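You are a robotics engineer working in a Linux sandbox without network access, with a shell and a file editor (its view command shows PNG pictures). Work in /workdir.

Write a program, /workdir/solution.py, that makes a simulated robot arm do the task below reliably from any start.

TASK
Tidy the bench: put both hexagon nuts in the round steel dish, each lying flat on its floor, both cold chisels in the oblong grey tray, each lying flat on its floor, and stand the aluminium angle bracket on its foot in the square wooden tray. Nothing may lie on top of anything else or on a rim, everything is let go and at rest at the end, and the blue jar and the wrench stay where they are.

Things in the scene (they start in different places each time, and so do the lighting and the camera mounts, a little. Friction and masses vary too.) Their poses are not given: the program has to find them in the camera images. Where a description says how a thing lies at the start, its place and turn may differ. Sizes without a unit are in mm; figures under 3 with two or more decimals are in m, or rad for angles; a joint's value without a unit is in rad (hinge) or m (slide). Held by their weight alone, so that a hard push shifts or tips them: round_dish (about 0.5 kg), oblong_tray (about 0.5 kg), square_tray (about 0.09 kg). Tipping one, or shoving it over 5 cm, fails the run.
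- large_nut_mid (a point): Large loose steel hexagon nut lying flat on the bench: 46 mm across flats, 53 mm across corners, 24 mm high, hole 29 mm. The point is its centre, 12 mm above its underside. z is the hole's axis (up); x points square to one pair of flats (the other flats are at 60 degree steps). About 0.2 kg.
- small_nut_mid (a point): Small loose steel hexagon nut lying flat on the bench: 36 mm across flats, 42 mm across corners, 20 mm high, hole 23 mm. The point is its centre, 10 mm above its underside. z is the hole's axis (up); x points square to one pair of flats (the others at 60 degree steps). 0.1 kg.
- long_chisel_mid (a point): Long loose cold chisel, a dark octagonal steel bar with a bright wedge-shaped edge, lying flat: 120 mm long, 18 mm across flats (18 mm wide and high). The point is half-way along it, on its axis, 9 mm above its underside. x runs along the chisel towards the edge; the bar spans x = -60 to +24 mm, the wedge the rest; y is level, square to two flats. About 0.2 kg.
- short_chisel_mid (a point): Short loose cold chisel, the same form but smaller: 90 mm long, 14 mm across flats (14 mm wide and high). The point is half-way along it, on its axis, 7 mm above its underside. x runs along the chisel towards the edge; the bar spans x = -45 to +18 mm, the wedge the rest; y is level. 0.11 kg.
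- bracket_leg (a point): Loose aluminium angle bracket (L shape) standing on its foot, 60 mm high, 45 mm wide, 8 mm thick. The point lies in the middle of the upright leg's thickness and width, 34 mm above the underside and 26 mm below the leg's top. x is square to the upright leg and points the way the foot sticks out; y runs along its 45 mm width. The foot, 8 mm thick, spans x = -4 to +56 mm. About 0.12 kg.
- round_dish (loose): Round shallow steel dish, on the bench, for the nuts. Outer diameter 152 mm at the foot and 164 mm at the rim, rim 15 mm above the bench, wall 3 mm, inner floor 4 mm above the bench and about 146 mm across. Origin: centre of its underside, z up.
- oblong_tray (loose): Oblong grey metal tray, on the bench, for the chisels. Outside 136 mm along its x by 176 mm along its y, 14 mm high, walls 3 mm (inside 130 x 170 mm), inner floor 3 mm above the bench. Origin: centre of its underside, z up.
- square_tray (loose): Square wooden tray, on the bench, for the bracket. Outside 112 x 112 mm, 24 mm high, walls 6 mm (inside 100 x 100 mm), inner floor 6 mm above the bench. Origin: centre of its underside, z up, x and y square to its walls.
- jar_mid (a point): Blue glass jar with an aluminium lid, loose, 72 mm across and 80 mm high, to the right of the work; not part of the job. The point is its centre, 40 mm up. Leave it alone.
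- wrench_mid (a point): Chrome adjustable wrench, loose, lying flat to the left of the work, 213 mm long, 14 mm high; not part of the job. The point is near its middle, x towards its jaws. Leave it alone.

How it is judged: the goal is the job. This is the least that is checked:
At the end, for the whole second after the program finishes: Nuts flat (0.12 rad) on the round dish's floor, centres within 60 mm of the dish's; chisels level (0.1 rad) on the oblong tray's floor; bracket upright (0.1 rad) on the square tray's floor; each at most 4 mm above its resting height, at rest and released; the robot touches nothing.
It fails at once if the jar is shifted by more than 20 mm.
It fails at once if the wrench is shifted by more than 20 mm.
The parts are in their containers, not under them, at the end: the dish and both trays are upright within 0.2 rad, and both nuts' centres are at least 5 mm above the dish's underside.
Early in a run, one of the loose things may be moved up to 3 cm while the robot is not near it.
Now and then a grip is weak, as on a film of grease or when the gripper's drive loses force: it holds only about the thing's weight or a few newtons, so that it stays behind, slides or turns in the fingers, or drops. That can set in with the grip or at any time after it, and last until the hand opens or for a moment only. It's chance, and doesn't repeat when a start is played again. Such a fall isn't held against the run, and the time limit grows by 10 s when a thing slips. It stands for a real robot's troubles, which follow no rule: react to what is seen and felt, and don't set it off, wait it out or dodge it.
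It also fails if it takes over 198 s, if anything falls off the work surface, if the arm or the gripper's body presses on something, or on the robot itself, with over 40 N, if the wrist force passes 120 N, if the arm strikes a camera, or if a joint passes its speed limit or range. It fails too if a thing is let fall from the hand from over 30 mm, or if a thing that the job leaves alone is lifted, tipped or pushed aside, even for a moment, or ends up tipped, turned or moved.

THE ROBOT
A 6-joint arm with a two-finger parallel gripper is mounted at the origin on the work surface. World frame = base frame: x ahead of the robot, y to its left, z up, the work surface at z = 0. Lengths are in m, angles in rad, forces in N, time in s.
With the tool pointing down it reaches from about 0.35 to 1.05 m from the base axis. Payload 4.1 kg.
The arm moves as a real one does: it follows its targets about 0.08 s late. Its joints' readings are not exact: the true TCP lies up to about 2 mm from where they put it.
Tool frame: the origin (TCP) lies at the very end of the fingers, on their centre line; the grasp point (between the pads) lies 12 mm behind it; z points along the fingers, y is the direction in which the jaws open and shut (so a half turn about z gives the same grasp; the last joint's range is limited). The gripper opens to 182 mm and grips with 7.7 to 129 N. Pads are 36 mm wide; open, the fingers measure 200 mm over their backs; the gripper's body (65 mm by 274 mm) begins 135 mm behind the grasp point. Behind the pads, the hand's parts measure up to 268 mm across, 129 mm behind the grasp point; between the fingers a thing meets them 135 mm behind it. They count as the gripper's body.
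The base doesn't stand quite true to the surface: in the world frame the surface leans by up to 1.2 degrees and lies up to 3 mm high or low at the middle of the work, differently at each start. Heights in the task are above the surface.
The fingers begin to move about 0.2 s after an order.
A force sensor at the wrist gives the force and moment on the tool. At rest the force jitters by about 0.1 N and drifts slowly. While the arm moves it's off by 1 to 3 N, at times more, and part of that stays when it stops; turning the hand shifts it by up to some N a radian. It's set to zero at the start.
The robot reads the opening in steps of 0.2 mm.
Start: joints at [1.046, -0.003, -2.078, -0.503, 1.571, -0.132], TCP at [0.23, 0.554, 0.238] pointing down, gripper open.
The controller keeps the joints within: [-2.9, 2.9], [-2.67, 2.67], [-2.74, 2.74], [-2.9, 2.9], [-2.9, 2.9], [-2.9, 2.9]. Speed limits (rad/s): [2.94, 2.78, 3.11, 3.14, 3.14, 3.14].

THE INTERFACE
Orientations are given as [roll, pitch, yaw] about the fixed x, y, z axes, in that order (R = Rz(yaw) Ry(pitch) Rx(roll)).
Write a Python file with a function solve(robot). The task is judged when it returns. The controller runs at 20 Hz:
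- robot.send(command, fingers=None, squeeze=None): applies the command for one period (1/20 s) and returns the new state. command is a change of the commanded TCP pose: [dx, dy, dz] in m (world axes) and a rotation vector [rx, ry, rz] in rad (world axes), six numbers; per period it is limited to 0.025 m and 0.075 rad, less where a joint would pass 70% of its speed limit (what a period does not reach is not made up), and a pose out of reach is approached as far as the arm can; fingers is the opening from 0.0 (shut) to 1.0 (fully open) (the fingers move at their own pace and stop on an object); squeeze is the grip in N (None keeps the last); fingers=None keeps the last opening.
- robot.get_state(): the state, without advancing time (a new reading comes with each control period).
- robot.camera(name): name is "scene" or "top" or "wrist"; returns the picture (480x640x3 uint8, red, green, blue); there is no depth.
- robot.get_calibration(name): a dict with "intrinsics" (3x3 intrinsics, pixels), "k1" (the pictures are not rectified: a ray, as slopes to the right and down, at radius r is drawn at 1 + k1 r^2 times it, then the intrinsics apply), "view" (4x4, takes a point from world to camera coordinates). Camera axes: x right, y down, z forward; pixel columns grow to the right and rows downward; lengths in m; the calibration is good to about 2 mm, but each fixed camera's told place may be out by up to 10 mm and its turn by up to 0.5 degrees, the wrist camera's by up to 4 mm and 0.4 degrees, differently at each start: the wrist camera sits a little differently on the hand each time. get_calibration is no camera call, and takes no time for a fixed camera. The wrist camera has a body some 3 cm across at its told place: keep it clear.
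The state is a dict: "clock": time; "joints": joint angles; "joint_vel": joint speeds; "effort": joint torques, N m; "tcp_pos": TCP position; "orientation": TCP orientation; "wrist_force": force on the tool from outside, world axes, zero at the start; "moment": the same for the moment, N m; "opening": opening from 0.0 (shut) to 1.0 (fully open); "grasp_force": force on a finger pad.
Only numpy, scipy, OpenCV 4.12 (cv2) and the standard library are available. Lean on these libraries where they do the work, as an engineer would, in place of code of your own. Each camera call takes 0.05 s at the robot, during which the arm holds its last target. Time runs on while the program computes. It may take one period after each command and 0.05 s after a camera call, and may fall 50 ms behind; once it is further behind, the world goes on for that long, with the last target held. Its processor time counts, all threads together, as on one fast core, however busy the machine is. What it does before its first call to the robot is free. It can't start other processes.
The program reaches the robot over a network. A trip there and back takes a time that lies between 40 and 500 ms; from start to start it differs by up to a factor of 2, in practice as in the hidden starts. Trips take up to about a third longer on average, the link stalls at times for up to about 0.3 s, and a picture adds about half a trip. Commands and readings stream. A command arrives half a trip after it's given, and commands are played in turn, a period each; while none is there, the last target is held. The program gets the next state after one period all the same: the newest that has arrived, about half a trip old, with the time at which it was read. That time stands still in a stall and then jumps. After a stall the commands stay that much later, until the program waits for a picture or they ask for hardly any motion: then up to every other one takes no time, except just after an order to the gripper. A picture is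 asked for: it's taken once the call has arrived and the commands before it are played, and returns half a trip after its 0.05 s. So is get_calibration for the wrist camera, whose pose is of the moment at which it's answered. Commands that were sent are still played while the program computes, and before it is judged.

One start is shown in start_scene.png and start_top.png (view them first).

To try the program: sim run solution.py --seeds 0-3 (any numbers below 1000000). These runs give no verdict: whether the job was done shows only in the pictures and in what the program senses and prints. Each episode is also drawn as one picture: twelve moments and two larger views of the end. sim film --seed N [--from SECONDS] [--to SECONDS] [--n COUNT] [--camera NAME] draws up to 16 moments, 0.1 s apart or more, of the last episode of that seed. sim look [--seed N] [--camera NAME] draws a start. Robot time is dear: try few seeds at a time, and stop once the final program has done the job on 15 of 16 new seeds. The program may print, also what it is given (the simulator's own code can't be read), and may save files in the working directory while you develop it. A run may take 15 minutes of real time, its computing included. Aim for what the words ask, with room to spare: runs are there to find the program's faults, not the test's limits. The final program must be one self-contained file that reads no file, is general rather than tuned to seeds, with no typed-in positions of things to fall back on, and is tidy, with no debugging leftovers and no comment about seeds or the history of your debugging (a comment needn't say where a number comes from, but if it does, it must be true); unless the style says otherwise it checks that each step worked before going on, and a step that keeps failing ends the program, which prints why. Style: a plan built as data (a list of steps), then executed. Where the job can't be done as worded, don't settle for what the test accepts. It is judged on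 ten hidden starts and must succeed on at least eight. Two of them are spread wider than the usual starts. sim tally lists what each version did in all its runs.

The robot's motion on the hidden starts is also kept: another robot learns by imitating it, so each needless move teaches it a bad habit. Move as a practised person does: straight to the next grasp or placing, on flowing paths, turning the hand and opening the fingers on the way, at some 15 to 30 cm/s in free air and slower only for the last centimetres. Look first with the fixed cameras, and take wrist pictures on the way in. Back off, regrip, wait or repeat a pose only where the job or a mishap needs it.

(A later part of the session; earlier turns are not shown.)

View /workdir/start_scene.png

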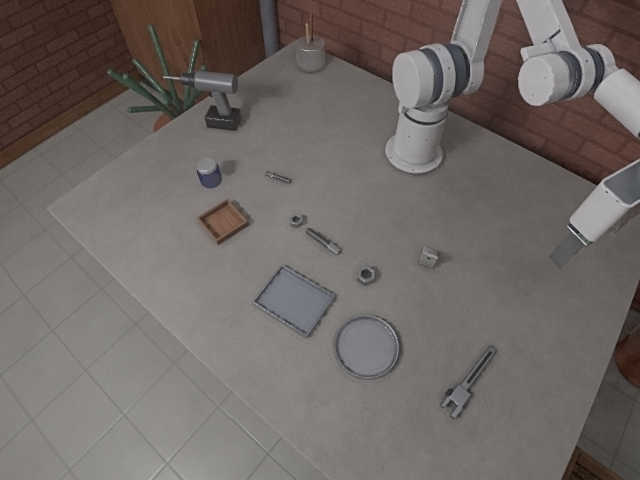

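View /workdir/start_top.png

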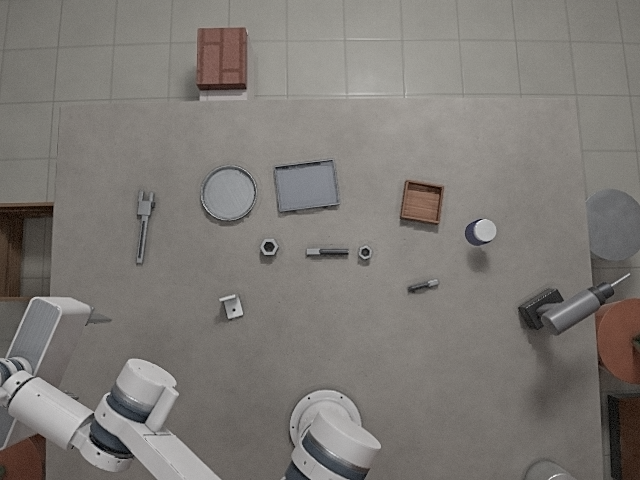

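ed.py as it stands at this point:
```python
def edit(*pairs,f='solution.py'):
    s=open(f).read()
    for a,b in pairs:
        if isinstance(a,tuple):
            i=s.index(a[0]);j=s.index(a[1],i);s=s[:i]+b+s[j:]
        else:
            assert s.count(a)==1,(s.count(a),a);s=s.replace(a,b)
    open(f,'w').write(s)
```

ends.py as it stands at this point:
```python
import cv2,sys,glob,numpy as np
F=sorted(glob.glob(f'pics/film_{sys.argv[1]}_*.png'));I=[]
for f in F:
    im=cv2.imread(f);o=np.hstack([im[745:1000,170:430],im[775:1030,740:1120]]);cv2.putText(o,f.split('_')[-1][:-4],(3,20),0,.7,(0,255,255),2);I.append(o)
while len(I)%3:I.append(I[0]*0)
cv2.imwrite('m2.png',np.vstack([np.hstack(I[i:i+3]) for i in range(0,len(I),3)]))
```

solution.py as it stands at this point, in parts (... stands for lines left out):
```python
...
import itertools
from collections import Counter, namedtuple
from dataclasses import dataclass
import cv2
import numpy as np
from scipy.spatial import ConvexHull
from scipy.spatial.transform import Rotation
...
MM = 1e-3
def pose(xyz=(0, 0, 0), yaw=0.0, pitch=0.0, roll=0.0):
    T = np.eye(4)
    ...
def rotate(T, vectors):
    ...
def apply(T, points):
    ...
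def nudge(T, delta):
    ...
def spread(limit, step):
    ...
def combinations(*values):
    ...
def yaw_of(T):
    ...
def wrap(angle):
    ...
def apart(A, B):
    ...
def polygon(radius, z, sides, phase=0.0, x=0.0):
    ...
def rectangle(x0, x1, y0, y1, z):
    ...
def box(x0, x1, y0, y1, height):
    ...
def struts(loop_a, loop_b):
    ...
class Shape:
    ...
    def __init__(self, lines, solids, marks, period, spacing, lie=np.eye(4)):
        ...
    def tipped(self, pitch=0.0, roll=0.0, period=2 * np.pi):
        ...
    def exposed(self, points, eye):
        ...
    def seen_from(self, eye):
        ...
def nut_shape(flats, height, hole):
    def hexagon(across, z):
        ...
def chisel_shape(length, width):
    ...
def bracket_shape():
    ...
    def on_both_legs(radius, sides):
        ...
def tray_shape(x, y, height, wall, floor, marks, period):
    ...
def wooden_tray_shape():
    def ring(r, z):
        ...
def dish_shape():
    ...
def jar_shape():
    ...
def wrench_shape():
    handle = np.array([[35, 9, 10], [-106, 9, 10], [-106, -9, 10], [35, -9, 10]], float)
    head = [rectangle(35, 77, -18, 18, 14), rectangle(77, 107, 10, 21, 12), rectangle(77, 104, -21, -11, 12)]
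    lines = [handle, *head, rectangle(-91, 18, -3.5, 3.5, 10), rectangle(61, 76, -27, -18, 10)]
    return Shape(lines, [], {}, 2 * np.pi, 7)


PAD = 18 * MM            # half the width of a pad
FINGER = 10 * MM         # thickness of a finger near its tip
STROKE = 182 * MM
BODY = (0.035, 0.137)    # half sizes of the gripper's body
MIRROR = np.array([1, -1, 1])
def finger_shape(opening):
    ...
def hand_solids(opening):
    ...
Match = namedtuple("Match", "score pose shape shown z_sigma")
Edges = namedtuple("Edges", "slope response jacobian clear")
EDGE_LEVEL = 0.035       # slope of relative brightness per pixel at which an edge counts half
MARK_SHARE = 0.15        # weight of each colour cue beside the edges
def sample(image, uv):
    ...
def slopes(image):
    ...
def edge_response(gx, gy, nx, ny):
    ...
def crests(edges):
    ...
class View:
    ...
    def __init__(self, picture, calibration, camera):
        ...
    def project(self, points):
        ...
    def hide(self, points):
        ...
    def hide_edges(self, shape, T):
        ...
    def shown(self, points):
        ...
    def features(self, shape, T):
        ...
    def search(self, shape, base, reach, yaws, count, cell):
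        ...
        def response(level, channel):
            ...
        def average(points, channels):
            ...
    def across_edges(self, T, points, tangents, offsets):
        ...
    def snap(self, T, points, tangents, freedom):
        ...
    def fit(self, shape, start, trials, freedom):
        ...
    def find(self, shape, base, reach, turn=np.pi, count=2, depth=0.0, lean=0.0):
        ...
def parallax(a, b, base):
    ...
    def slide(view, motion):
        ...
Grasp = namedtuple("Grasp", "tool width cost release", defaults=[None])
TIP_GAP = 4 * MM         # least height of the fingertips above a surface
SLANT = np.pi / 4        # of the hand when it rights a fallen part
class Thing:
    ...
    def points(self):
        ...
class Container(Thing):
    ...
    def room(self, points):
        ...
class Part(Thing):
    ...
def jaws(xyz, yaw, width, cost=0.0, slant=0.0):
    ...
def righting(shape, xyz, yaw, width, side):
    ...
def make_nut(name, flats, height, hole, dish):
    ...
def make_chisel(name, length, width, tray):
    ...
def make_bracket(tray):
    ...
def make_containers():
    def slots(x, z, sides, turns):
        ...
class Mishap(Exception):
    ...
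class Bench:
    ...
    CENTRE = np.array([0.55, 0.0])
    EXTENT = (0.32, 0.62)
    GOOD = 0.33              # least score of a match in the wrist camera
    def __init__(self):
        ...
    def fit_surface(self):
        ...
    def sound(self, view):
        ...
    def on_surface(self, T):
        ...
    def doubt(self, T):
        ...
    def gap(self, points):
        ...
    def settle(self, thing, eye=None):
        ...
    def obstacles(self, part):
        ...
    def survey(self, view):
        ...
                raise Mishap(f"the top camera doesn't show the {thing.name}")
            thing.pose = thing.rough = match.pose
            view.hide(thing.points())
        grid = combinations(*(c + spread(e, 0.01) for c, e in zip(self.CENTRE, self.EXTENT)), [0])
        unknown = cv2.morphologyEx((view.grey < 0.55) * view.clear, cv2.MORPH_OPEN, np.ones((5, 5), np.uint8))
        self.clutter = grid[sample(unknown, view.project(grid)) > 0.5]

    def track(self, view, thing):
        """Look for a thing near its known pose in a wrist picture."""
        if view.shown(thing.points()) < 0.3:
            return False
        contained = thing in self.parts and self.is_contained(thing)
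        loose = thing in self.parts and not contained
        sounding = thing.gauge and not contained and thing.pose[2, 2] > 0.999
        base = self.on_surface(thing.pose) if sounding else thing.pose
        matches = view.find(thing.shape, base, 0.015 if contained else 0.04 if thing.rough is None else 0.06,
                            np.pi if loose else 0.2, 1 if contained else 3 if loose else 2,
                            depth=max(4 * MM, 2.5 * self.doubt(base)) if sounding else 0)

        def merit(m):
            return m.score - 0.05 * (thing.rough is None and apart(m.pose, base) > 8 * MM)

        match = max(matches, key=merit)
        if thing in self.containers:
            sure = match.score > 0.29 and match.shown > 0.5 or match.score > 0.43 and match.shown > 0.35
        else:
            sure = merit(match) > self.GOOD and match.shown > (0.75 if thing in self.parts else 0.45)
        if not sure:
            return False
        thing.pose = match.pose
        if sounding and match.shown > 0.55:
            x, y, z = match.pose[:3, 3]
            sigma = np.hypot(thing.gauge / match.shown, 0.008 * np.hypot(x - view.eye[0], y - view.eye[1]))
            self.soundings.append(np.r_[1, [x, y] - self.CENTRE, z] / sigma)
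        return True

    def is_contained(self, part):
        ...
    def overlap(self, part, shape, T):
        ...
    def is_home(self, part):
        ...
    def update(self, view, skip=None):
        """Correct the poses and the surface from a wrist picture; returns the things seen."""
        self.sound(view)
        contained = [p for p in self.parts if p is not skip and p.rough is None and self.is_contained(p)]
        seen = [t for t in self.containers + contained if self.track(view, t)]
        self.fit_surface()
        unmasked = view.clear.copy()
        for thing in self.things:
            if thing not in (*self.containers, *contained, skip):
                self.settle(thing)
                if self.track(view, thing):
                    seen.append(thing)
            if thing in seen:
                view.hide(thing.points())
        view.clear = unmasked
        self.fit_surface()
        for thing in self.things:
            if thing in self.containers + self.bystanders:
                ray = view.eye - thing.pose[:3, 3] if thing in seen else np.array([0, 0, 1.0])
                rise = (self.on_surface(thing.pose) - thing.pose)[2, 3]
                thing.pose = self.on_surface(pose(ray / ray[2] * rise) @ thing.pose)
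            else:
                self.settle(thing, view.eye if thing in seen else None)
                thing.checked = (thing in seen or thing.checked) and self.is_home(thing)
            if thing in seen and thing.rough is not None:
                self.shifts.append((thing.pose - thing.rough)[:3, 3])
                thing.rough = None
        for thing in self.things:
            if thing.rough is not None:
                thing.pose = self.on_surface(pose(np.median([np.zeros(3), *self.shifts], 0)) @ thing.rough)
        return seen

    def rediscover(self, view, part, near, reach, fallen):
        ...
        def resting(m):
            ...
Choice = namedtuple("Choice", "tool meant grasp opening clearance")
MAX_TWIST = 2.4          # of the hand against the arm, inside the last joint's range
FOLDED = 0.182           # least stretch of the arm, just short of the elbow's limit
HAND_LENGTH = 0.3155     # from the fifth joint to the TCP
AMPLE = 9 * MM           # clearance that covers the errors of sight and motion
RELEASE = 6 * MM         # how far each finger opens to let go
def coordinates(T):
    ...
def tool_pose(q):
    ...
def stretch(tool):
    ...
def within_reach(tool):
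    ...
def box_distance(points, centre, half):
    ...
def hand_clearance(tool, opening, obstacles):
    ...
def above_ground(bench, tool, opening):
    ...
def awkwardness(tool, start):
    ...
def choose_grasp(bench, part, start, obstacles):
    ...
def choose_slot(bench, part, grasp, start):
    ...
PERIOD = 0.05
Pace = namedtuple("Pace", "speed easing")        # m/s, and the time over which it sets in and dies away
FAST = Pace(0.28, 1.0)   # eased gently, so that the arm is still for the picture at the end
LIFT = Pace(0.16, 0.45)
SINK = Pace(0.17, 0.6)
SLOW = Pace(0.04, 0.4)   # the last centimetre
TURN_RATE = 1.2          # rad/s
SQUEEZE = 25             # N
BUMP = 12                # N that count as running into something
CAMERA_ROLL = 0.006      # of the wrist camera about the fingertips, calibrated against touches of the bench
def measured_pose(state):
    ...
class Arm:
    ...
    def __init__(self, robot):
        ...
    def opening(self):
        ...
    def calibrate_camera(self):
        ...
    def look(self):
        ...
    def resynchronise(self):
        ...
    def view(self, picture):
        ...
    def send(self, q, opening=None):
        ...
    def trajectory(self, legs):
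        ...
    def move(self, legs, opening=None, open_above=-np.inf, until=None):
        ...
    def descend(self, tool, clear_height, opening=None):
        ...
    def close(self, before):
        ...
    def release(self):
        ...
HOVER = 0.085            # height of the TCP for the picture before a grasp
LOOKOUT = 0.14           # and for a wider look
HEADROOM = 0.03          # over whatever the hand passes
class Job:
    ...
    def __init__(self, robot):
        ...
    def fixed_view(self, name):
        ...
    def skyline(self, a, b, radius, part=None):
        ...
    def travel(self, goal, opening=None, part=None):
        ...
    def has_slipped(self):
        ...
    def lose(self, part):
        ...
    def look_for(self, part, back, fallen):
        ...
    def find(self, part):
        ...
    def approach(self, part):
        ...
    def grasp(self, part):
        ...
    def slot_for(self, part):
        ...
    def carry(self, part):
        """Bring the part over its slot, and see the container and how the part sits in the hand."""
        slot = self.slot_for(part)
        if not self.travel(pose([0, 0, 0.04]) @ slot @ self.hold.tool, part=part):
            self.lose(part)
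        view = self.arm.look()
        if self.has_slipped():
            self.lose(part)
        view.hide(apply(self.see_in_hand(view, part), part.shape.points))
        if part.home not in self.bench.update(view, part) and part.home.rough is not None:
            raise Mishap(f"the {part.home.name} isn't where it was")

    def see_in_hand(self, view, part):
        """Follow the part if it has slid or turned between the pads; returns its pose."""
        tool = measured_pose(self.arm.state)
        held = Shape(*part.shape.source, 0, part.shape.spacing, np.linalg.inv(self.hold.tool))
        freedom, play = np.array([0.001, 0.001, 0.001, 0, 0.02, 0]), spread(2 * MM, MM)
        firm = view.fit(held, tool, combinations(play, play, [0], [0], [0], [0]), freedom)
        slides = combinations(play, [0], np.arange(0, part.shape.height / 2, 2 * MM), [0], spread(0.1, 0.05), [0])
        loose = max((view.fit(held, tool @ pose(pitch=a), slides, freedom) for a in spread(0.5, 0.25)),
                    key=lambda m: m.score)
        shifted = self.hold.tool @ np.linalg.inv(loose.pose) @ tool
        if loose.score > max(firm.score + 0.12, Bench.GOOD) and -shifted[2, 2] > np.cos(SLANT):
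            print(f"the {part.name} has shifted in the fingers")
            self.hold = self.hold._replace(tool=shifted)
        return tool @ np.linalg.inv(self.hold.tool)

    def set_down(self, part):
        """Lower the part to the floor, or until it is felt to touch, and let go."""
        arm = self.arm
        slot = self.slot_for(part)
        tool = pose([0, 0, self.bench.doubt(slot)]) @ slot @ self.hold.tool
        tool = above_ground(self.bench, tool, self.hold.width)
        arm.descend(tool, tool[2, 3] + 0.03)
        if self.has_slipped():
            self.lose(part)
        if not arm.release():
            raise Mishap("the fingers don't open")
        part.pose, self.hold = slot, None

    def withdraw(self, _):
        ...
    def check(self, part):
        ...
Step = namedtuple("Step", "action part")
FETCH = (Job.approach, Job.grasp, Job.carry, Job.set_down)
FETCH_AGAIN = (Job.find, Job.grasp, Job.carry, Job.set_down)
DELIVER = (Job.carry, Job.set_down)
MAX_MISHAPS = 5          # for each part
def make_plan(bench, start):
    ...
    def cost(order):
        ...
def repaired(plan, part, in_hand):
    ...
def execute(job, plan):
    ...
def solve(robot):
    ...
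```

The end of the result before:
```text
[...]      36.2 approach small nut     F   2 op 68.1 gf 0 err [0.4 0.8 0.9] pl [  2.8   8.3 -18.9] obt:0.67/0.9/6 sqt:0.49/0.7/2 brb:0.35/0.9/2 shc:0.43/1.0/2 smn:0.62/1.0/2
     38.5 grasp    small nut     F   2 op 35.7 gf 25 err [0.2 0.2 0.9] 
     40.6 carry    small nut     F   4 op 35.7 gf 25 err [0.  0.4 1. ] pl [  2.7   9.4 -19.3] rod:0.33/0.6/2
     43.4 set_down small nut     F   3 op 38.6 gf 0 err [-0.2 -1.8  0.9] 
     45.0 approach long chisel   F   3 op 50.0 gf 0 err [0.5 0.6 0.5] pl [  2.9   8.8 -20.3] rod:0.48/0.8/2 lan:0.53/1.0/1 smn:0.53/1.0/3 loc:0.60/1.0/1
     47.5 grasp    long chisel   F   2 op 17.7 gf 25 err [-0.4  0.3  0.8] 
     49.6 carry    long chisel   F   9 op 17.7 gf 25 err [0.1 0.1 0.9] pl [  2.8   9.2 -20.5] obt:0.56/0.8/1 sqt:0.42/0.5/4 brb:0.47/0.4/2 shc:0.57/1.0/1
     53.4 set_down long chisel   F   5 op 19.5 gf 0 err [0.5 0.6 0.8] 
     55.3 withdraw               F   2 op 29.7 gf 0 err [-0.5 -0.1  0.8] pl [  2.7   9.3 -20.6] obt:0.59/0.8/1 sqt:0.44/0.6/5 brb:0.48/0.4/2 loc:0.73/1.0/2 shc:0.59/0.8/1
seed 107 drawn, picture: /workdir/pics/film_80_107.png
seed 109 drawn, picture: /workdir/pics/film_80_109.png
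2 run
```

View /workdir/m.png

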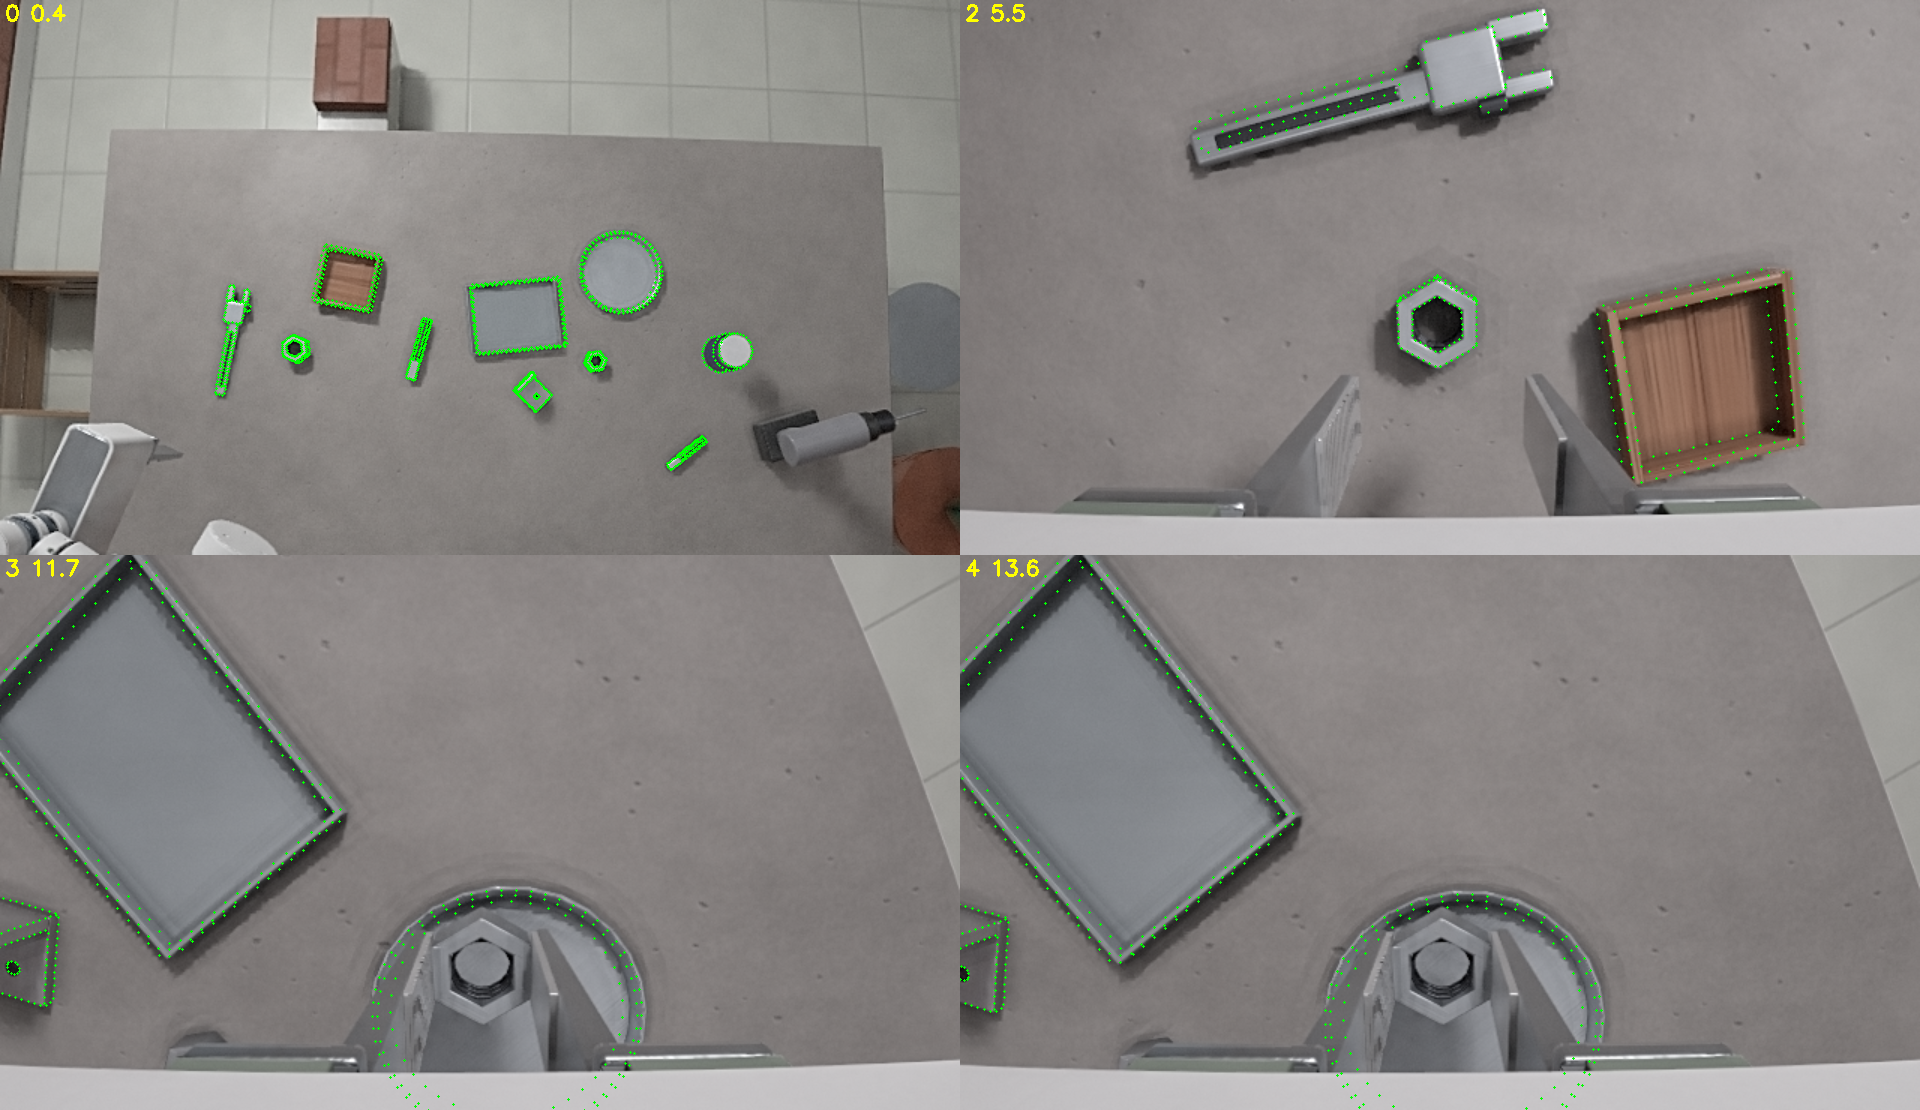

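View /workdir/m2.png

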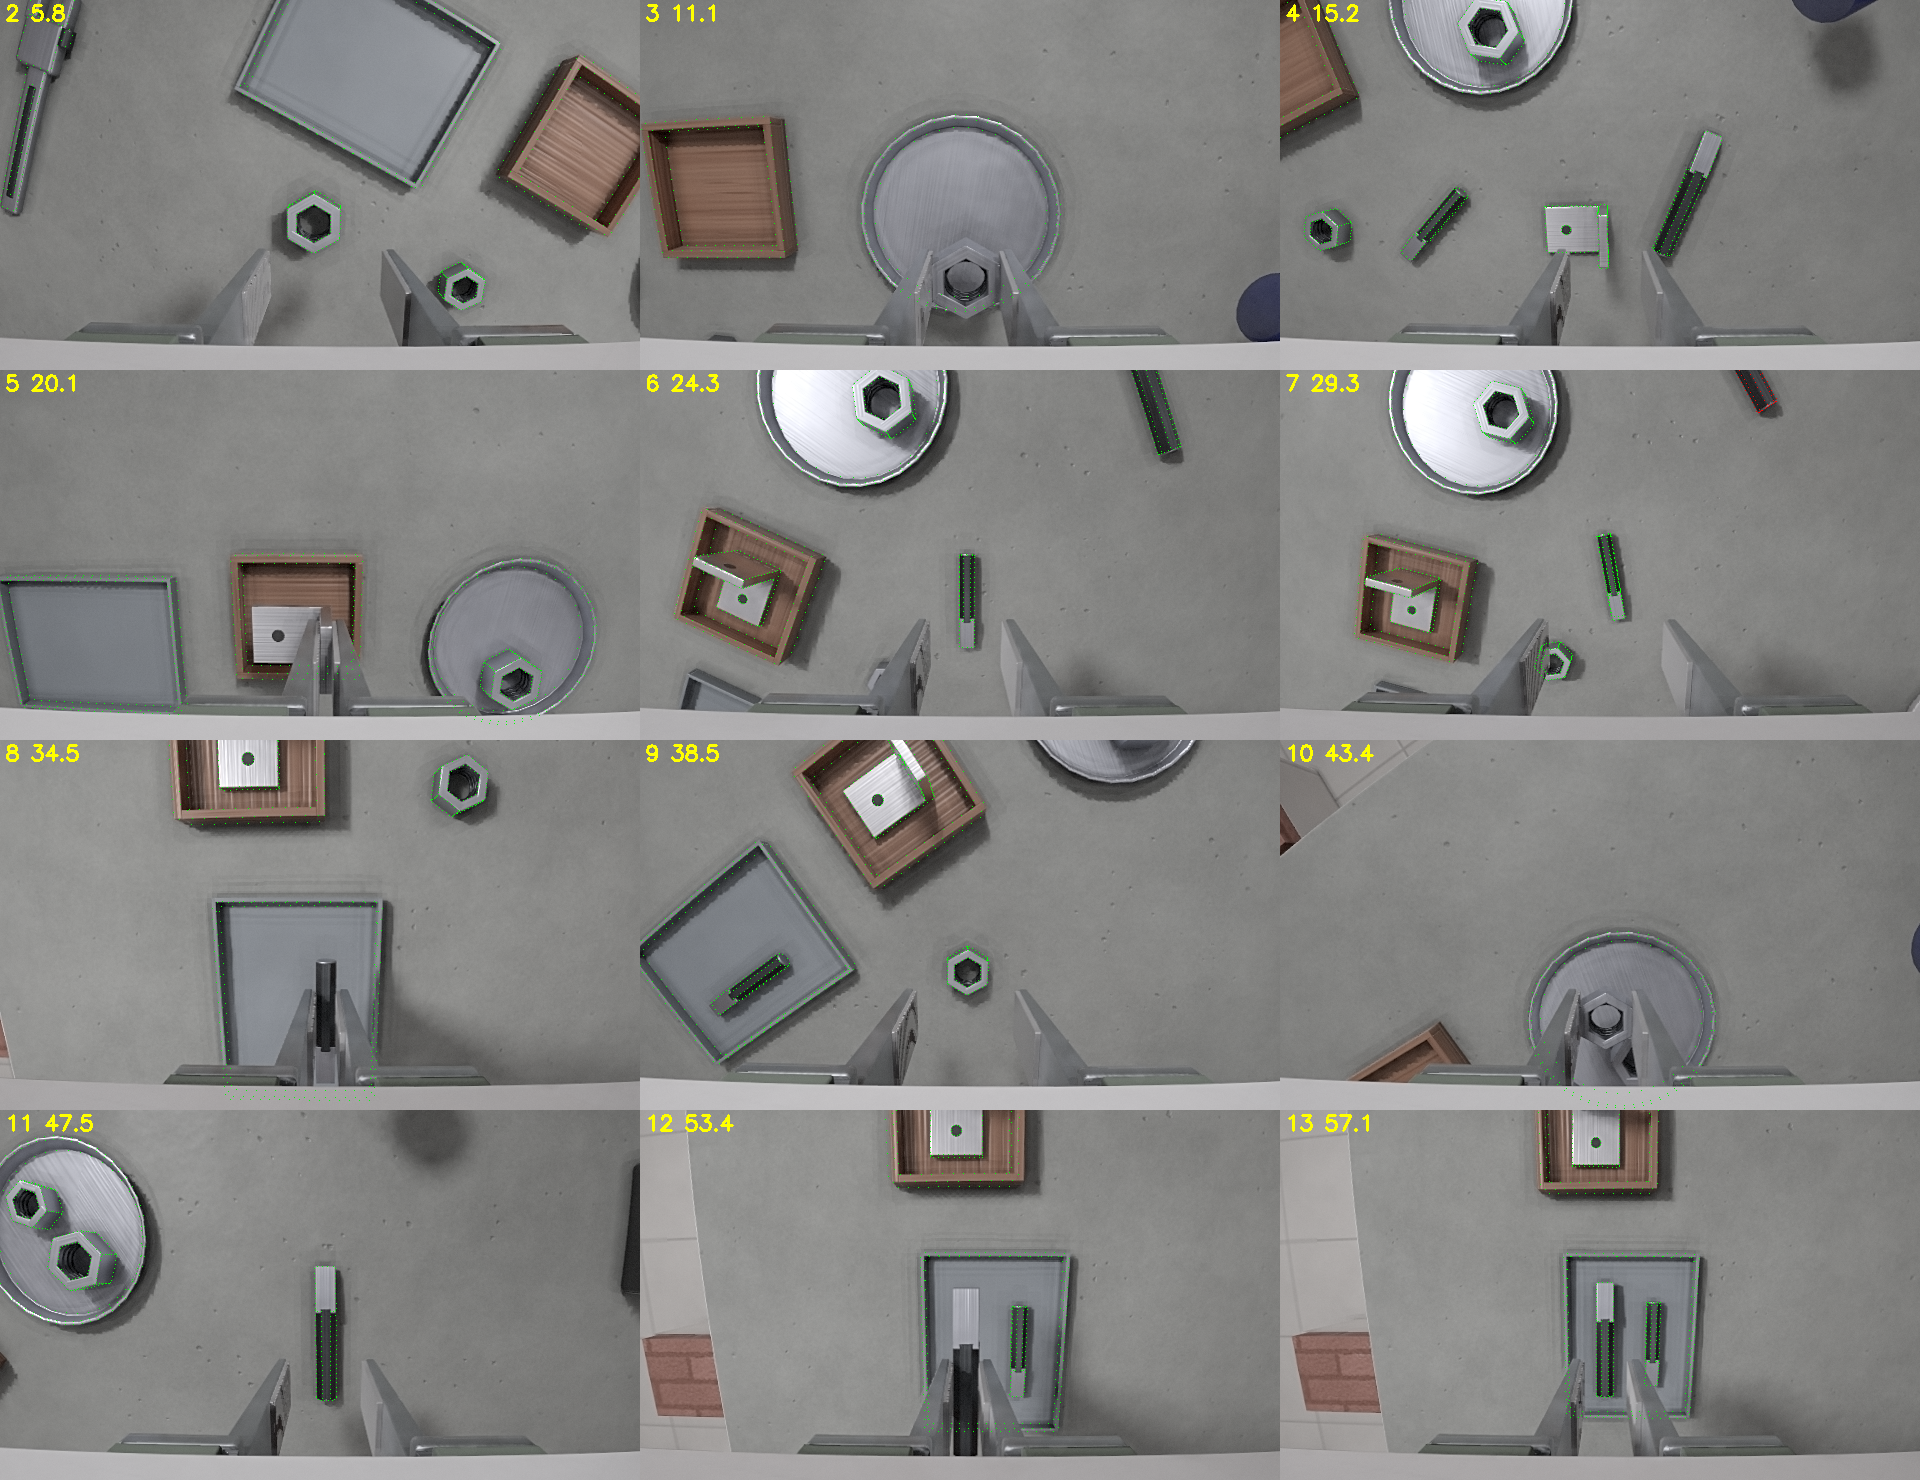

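```bash
cd /workdir; cat > t11.py <<'E'
from solution import *
import pickle,glob
np.set_printoptions(precision=1,suppress=True)
B=Bench();N={t.name:t for t in B.parts}
for f in sorted(glob.glob('data/r_*')):
  L=pickle.load(open(f,'rb'))
  for n,im,s,c,x in L['pics']:
    if x and x['skip'] and s['grasp_force']>1 and s['opening']<.27 and measured_pose(s)[2,2]<-.99:
      part=N[x['skip']];tool=measured_pose(s);view=View(im,L['lens'],tool@L['mount'])
      for b in hand_solids(s['opening']*STROKE): view.hide(apply(tool,b))
      R=[]
      for g in part.grasps[:2]:
        held=Shape(*part.shape.source,0,part.shape.spacing,np.linalg.inv(g.tool@pose([0,0,-.001])))
        freedom,play=np.array([0.001,0.001,0.001,0,0.02,0]),spread(2*MM,MM)
        firm=view.fit(held,tool,combinations(play,play,[0],[0],[0],[0]),freedom)
        firm2=view.fit(held,tool,combinations(spread(4*MM,.7*MM),spread(1.5*MM,.5*MM),spread(2*MM,2*MM),[0],spread(.03,.03),[0]),freedom)
        slides=combinations(play,[0],np.arange(0,part.shape.height/2,2*MM),[0],spread(0.1,0.05),[0])
        loose=max((view.fit(held,tool@pose(pitch=a),slides,freedom) for a in spread(0.5,0.25)),key=lambda m:m.score)
        D=np.linalg.inv(tool)@loose.pose;R.append((round(loose.score,2),round(firm.score,2),round(firm2.score,2),round(D[0,2],2),str(D[:3,3]*1e3)))
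      r=max(R)
      if r[0]>r[1]+.04:print(f,part.name,*r)
E
OMP_NUM_THREADS=1 python3 t11.py
```

```text
data/r_1256977.pkl long chisel 0.46 0.4 0.45 0.05 [2.  0.4 3.7]
data/r_1260223.pkl short chisel 0.39 0.3 0.38 -0.39 [2.2 0.1 1. ]
data/r_1260841.pkl short chisel 0.41 0.36 0.37 -0.1 [-1.9 -0.3  2.2]
data/r_1261873.pkl short chisel 0.47 0.41 0.46 0.05 [-1.8  0.1  2.1]
data/r_1261873.pkl long chisel 0.54 0.44 0.49 -0.39 [ 1.6 -0.2  0.8]
data/r_1262357.pkl long chisel 0.45 0.41 0.42 0.05 [-1.   0.  -0.1]
data/r_1270473.pkl long chisel 0.51 0.38 0.48 -0.14 [-2.1 -0.2 -0.7]
data/r_1276098.pkl long chisel 0.44 0.38 0.43 -0.1 [-0.9  0.3  0.2]
data/r_1281386.pkl small nut 0.37 0.19 0.3 -0.25 [-2.8 -0.1  7.5]
data/r_1281386.pkl long chisel 0.38 0.3 0.32 0.16 [ 2.2 -0.2 -1. ]
data/r_1287232.pkl short chisel 0.4 0.36 0.36 -0.34 [-0.4 -0.   1.6]
data/r_1292549.pkl bracket 0.4 0.35 0.4 0.0 [-2.   0.1  2.4]
data/r_1292549.pkl long chisel 0.39 0.35 0.4 -0.05 [-0.9  0.1  6.3]
data/r_1292851.pkl large nut 0.45 0.33 0.41 -0.0 [-1.  -0.   7.7]
data/r_1292851.pkl large nut 0.45 0.35 0.42 -0.0 [-0.9 -0.   7.6]
data/r_1292851.pkl large nut 0.45 0.35 0.41 -0.0 [-0.9 -0.   7.6]
data/r_1292851.pkl large nut 0.45 0.35 0.42 -0.0 [-0.9 -0.1  7.6]
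data/r_1292851.pkl large nut 0.46 0.35 0.42 -0.0 [-0.9 -0.   7.6]
data/r_1295142.pkl short chisel 0.46 0.41 0.45 -0.05 [-0.9  0.3  0.1]
data/r_1296580.pkl short chisel 0.48 0.43 0.44 0.05 [ 1.1  0.1 -0.5]
data/r_1296580.pkl long chisel 0.52 0.37 0.4 -0.1 [-1.6 -0.5  4.2]
data/r_1299612.pkl short chisel 0.22 0.17 0.22 -0.1 [ 2.1 -0.5  5.7]
```

```bash
cd /workdir; python3 - <<'E'
from ed import edit
edit(("        firm = view.fit(held, tool, combinations(play, play, [0], [0], [0], [0]), freedom)","        errors = combinations(spread(4 * MM, 0.7 * MM), play * 0.7, play[::2], [0], spread(0.03, 0.03), [0])\n        firm = view.fit(held, tool, errors, freedom)"),
("firm.score + 0.12","firm.score + 0.13"),
("[[35, 9, 10], [-106, 9, 10], [-106, -9, 10], [35, -9, 10]]","[[35, 7, 10], [-106, 7, 10], [-106, -12, 10], [35, -12, 10]]"),("-3.5, 3.5, 10","-6, 1, 10"),
('''    def track(self, view, thing):
        """Look for a thing near its known pose in a wrist picture."""''','''    def track(self, view, thing, under_hand=False):
        """Look for a thing near its known pose in a wrist picture. Under the hand, less of it need show."""'''),
("sure = match.score > 0.29 and match.shown > 0.5 or match.score > 0.43 and match.shown > 0.35","sure = match.shown > 0.35 and match.score > (0.29 if under_hand or match.shown > 0.5 else 0.43)"),
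("if self.track(view, t)]","if self.track(view, t, bool(skip) and t is skip.home)]"),
(("        slot = self.slot_for(part)\n        if not self.travel","    def see_in_hand"),'''        for rise, back in ((0.04, 0.0), (0.11, 0.05)):       # the second only if the hand hides the container
            goal = pose([0, 0, rise]) @ self.slot_for(part) @ self.hold.tool @ pose([-back, 0, 0])
            if not self.travel(goal, part=part):
                self.lose(part)
            view = self.arm.look()
            if self.has_slipped():
                self.lose(part)
            view.hide(apply(self.see_in_hand(view, part), part.shape.points))
            if part.home in self.bench.update(view, part):
                return
        if part.home.rough is not None:
            raise Mishap(f"the {part.home.name} isn't where it was")

'''))
E
sim run solution.py --seeds 107 | sed 's/(forces smoothed.*limit)//' | grep -v printed;  sim run solution.py --seeds 200-215 | sed 's/(forces smoothed.*limit)//' | grep -v printed | tee o.txt | grep -v drawn; tail -2 o.txt
```

```text
seed 107: ran (55.74 s, 2.9 s of it while the program computed)
  peaks : {'wrist_N': 12.31, 'joint_speed': 0.35}
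    Done: every part was seen in its container.
seed 107 drawn, picture: /workdir/pics/film_81_107.png
1 run
seed 200: ran (53.08 s, 2.94 s of it while the program computed)
  peaks : {'wrist_N': 11.63, 'joint_speed': 0.44}
    Done: every part was seen in its container.
seed 201: ran (52.53 s, 3.14 s of it while the program computed)
  peaks : {'wrist_N': 11.4, 'joint_speed': 0.49}
    Done: every part was seen in its container.
seed 202: ran (56.24 s, 3.08 s of it while the program computed)
  peaks : {'wrist_N': 11.28, 'joint_speed': 0.42}
    Done: every part was seen in its container.
seed 203: ran (62.46 s, 3.37 s of it while the program computed)
  peaks : {'wrist_N': 10.62, 'joint_speed': 0.46}
    carry failed for the large nut: it slipped out of the fingers
    Done: every part was seen in its container.
seed 204: ran (55.43 s, 2.88 s of it while the program computed)
  peaks : {'wrist_N': 12.82, 'joint_speed': 0.36}
    Done: every part was seen in its container.
seed 205: ran (58.84 s, 3.09 s of it while the program computed)
  peaks : {'wrist_N': 10.86, 'joint_speed': 0.32}
    Done: every part was seen in its container.
seed 206: ran (52.2 s, 2.8 s of it while the program computed)
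  peaks : {'wrist_N': 8.41, 'joint_speed': 0.35}
    Done: every part was seen in its container.
seed 207: ran (49.84 s, 3.24 s of it while the program computed)
  peaks : {'wrist_N': 6.53, 'joint_speed': 0.49}
    Done: every part was seen in its container.
seed 208: ran (57.03 s, 2.99 s of it while the program computed)
  peaks : {'wrist_N': 11.17, 'joint_speed': 0.48}
    check failed for the short chisel: it can't be seen in the oblong tray
    Done: every part was seen in its container.
seed 209: ran (50.18 s, 2.83 s of it while the program computed)
  peaks : {'wrist_N': 11.58, 'joint_speed': 0.35}
    Done: every part was seen in its container.
seed 210: ran (50.54 s, 2.89 s of it while the program computed)
  peaks : {'wrist_N': 28.67, 'joint_speed': 0.38}
    Done: every part was seen in its container.
seed 211: ran (51.51 s, 2.83 s of it while the program computed)
  peaks : {'wrist_N': 10.61, 'joint_speed': 0.42}
    Done: every part was seen in its container.
seed 212: ran (56.74 s, 3.28 s of it while the program computed)
  peaks : {'wrist_N': 13.93, 'joint_speed': 0.39}
    carry failed for the bracket: it slipped out of the fingers
    Done: every part was seen in its container.
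seed 213: ran (53.04 s, 3.08 s of it while the program computed)
  peaks : {'wrist_N': 10.59, 'joint_speed': 0.29}
    check failed for the long chisel: it can't be seen in the oblong tray
    Done: every part was seen in its container.
seed 214: ran (55.47 s, 2.96 s of it while the program computed)
  peaks : {'wrist_N': 10.7, 'joint_speed': 0.47}
    Done: every part was seen in its container.
seed 215: ran (50.67 s, 2.62 s of it while the program computed)
  peaks : {'wrist_N': 24.0, 'joint_speed': 0.3}
    Done: every part was seen in its container.
16 run
seed 215 drawn, picture: /workdir/pics/film_97_215.png
16 run
```

```bash
cd /workdir; python3 ends.py 97; sim tally | cut -c1-200; grep -n -i -e seed -e pickle -e "open(" solution.py; awk 'length>120' solution.py; wc -l solution.py
```

View /workdir/m2.png

```text
versions 1-7: 40 runs
version 8, dev.py: 3 runs, on seeds 1-3; peak wrist force 13 N, highest fall 2 mm, largest shift of a thing to be left alone 0 mm
version 9, dev.py: 12 runs, on seeds 10-21; peak wrist force 19 N, highest fall 2 mm, largest shift of a thing to be left alone 0 mm
version 10, stage_a.py: 1 runs, on seeds 10; peak wrist force 11 N, highest fall 7 mm, largest shift of a thing to be left alone 337 mm
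version 11, stage_b.py: 1 runs, on seeds 15; peak wrist force 9 N, highest fall 0 mm, largest shift of a thing to be left alone 0 mm
version 12, stage_a.py: 1 runs, on seeds 10; peak wrist force 14 N, highest fall 3 mm, largest shift of a thing to be left alone 0 mm
version 13, stage_b.py: 1 runs, on seeds 15; peak wrist force 6 N, highest fall 1 mm, largest shift of a thing to be left alone 0 mm
version 14, stage_b.py: 1 runs, on seeds 15; peak wrist force 51 N, highest fall 3 mm, largest shift of a thing to be left alone 0 mm
version 15, stage_c.py: 1 runs, on seeds 13; peak wrist force 120 N, highest fall 1 mm, largest shift of a thing to be left alone 0 mm
version 16, stage_c.py: 1 runs, on seeds 12; peak wrist force 15 N, highest fall 2 mm, largest shift of a thing to be left alone 0 mm
version 17, solution.py: 16 runs, on seeds 100-115; peak wrist force 20 N, highest fall 2 mm, largest shift of a thing to be left alone 0 mm
version 18, dev.py: 2 runs, on seeds 107,109; peak wrist force 11 N, highest fall 0 mm, largest shift of a thing to be left alone 0 mm
version 19, solution.py as it stands: 17 runs, on seeds 107,200-215; peak wrist force 29 N, highest fall 1 mm, largest shift of a thing to be left alone 0 mm
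1265 solution.py
```

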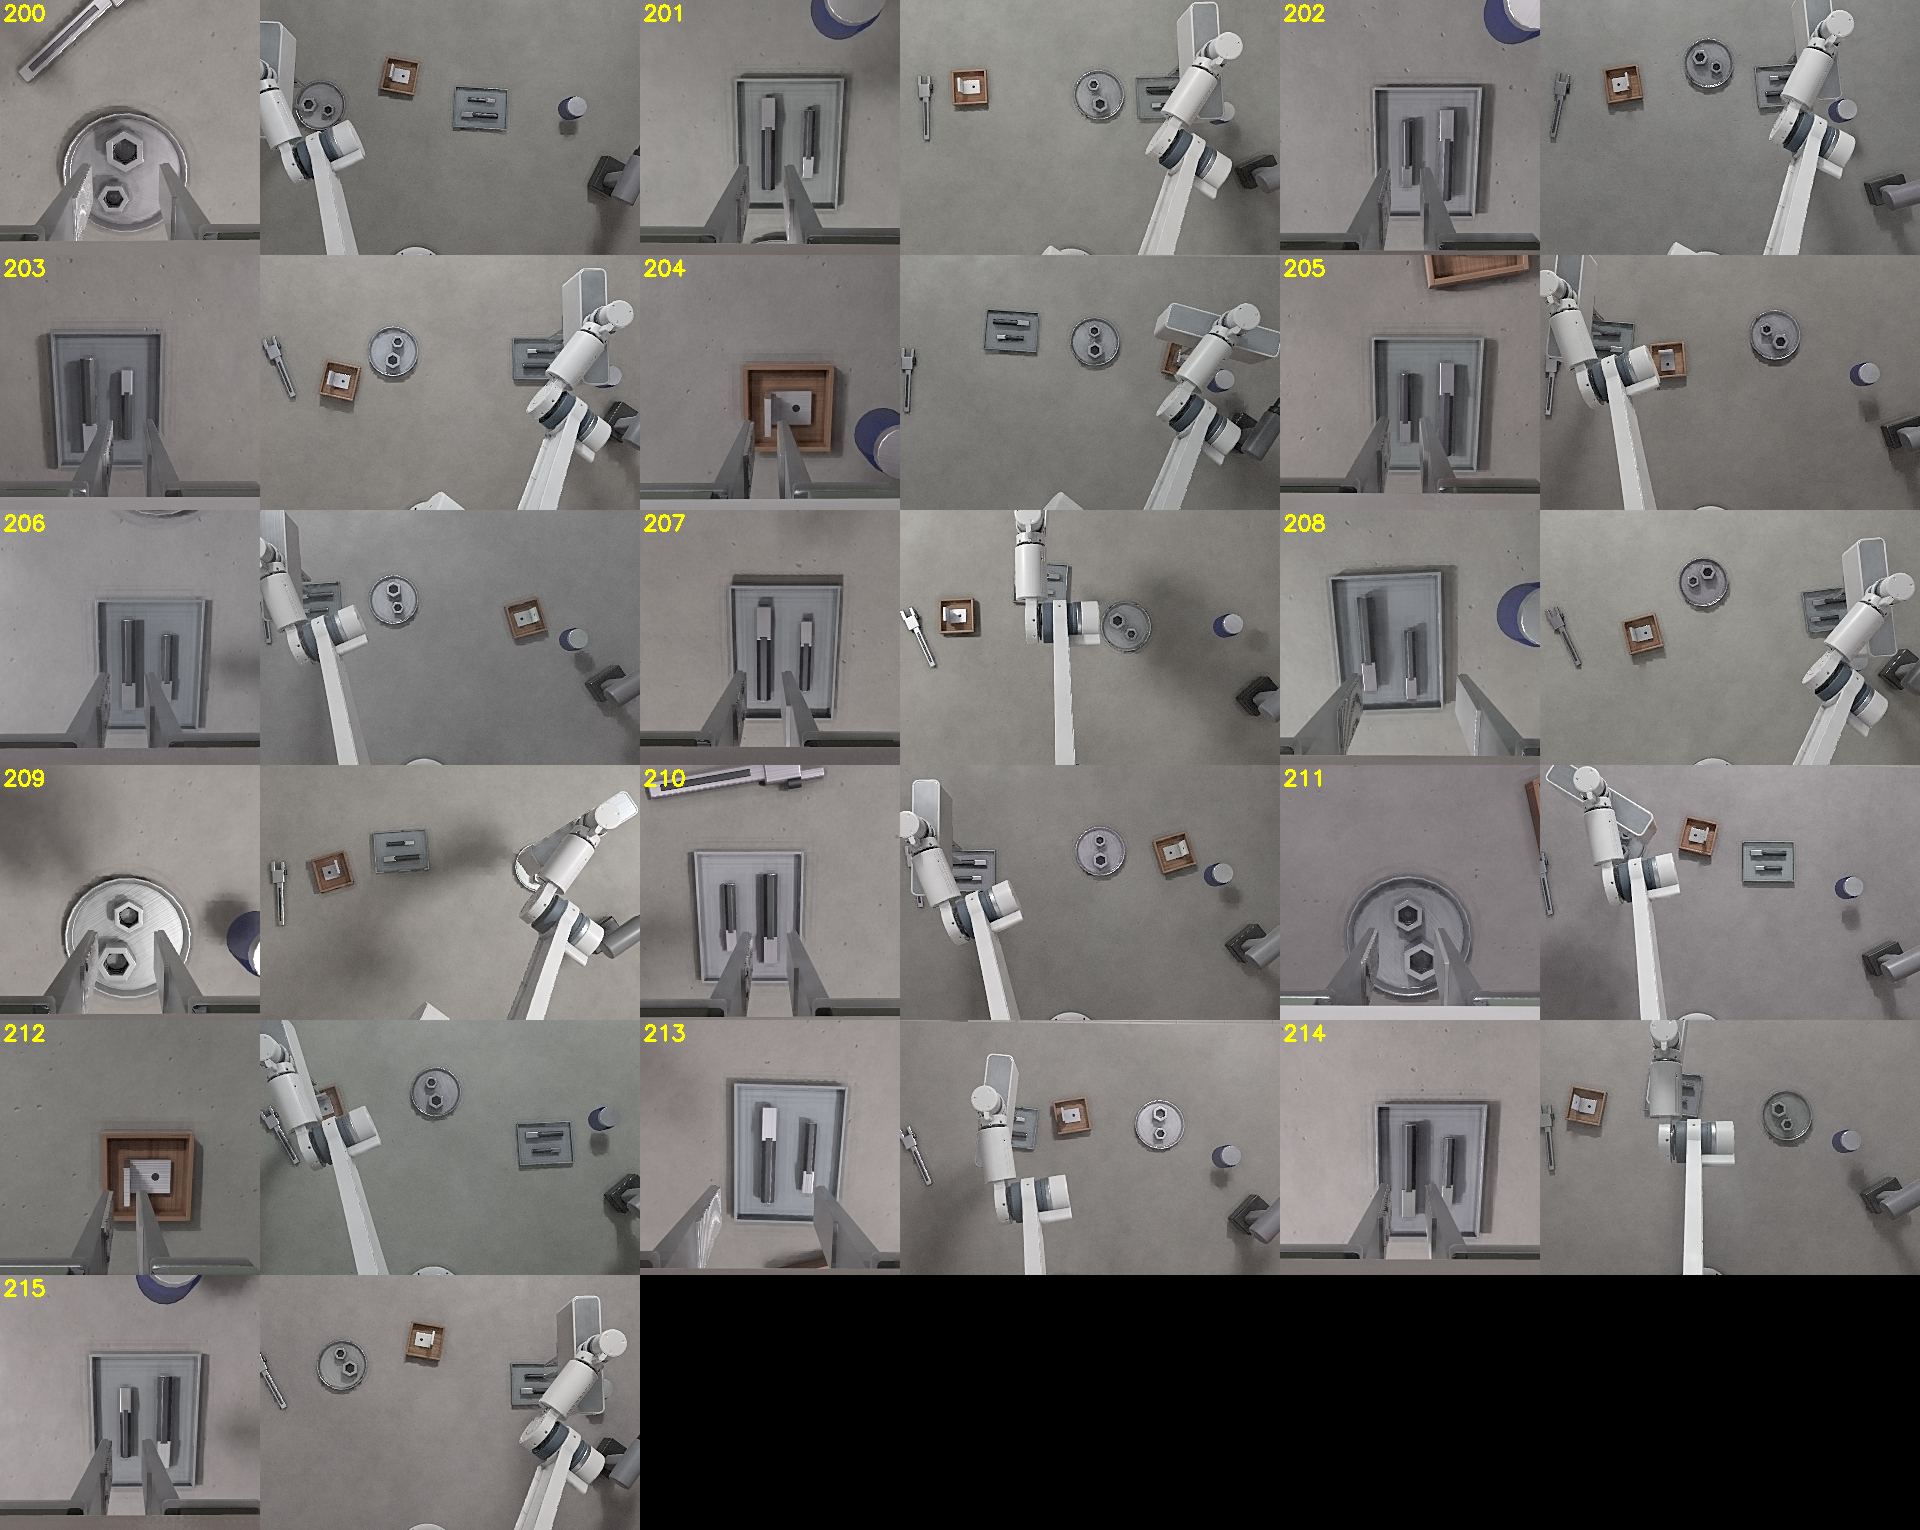

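View /workdir/pics/film_56_10.png

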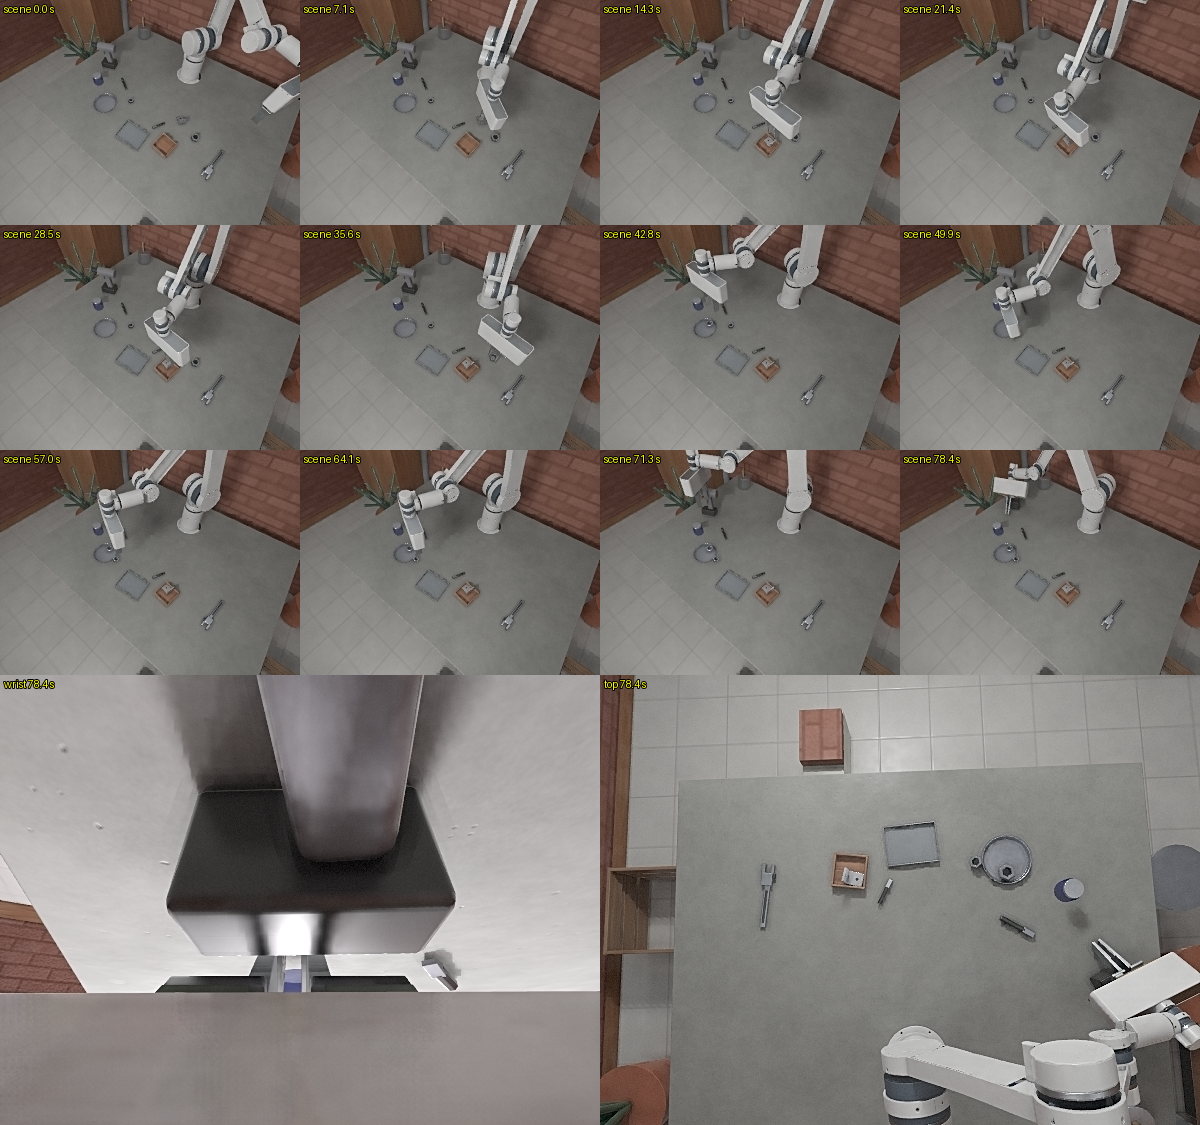

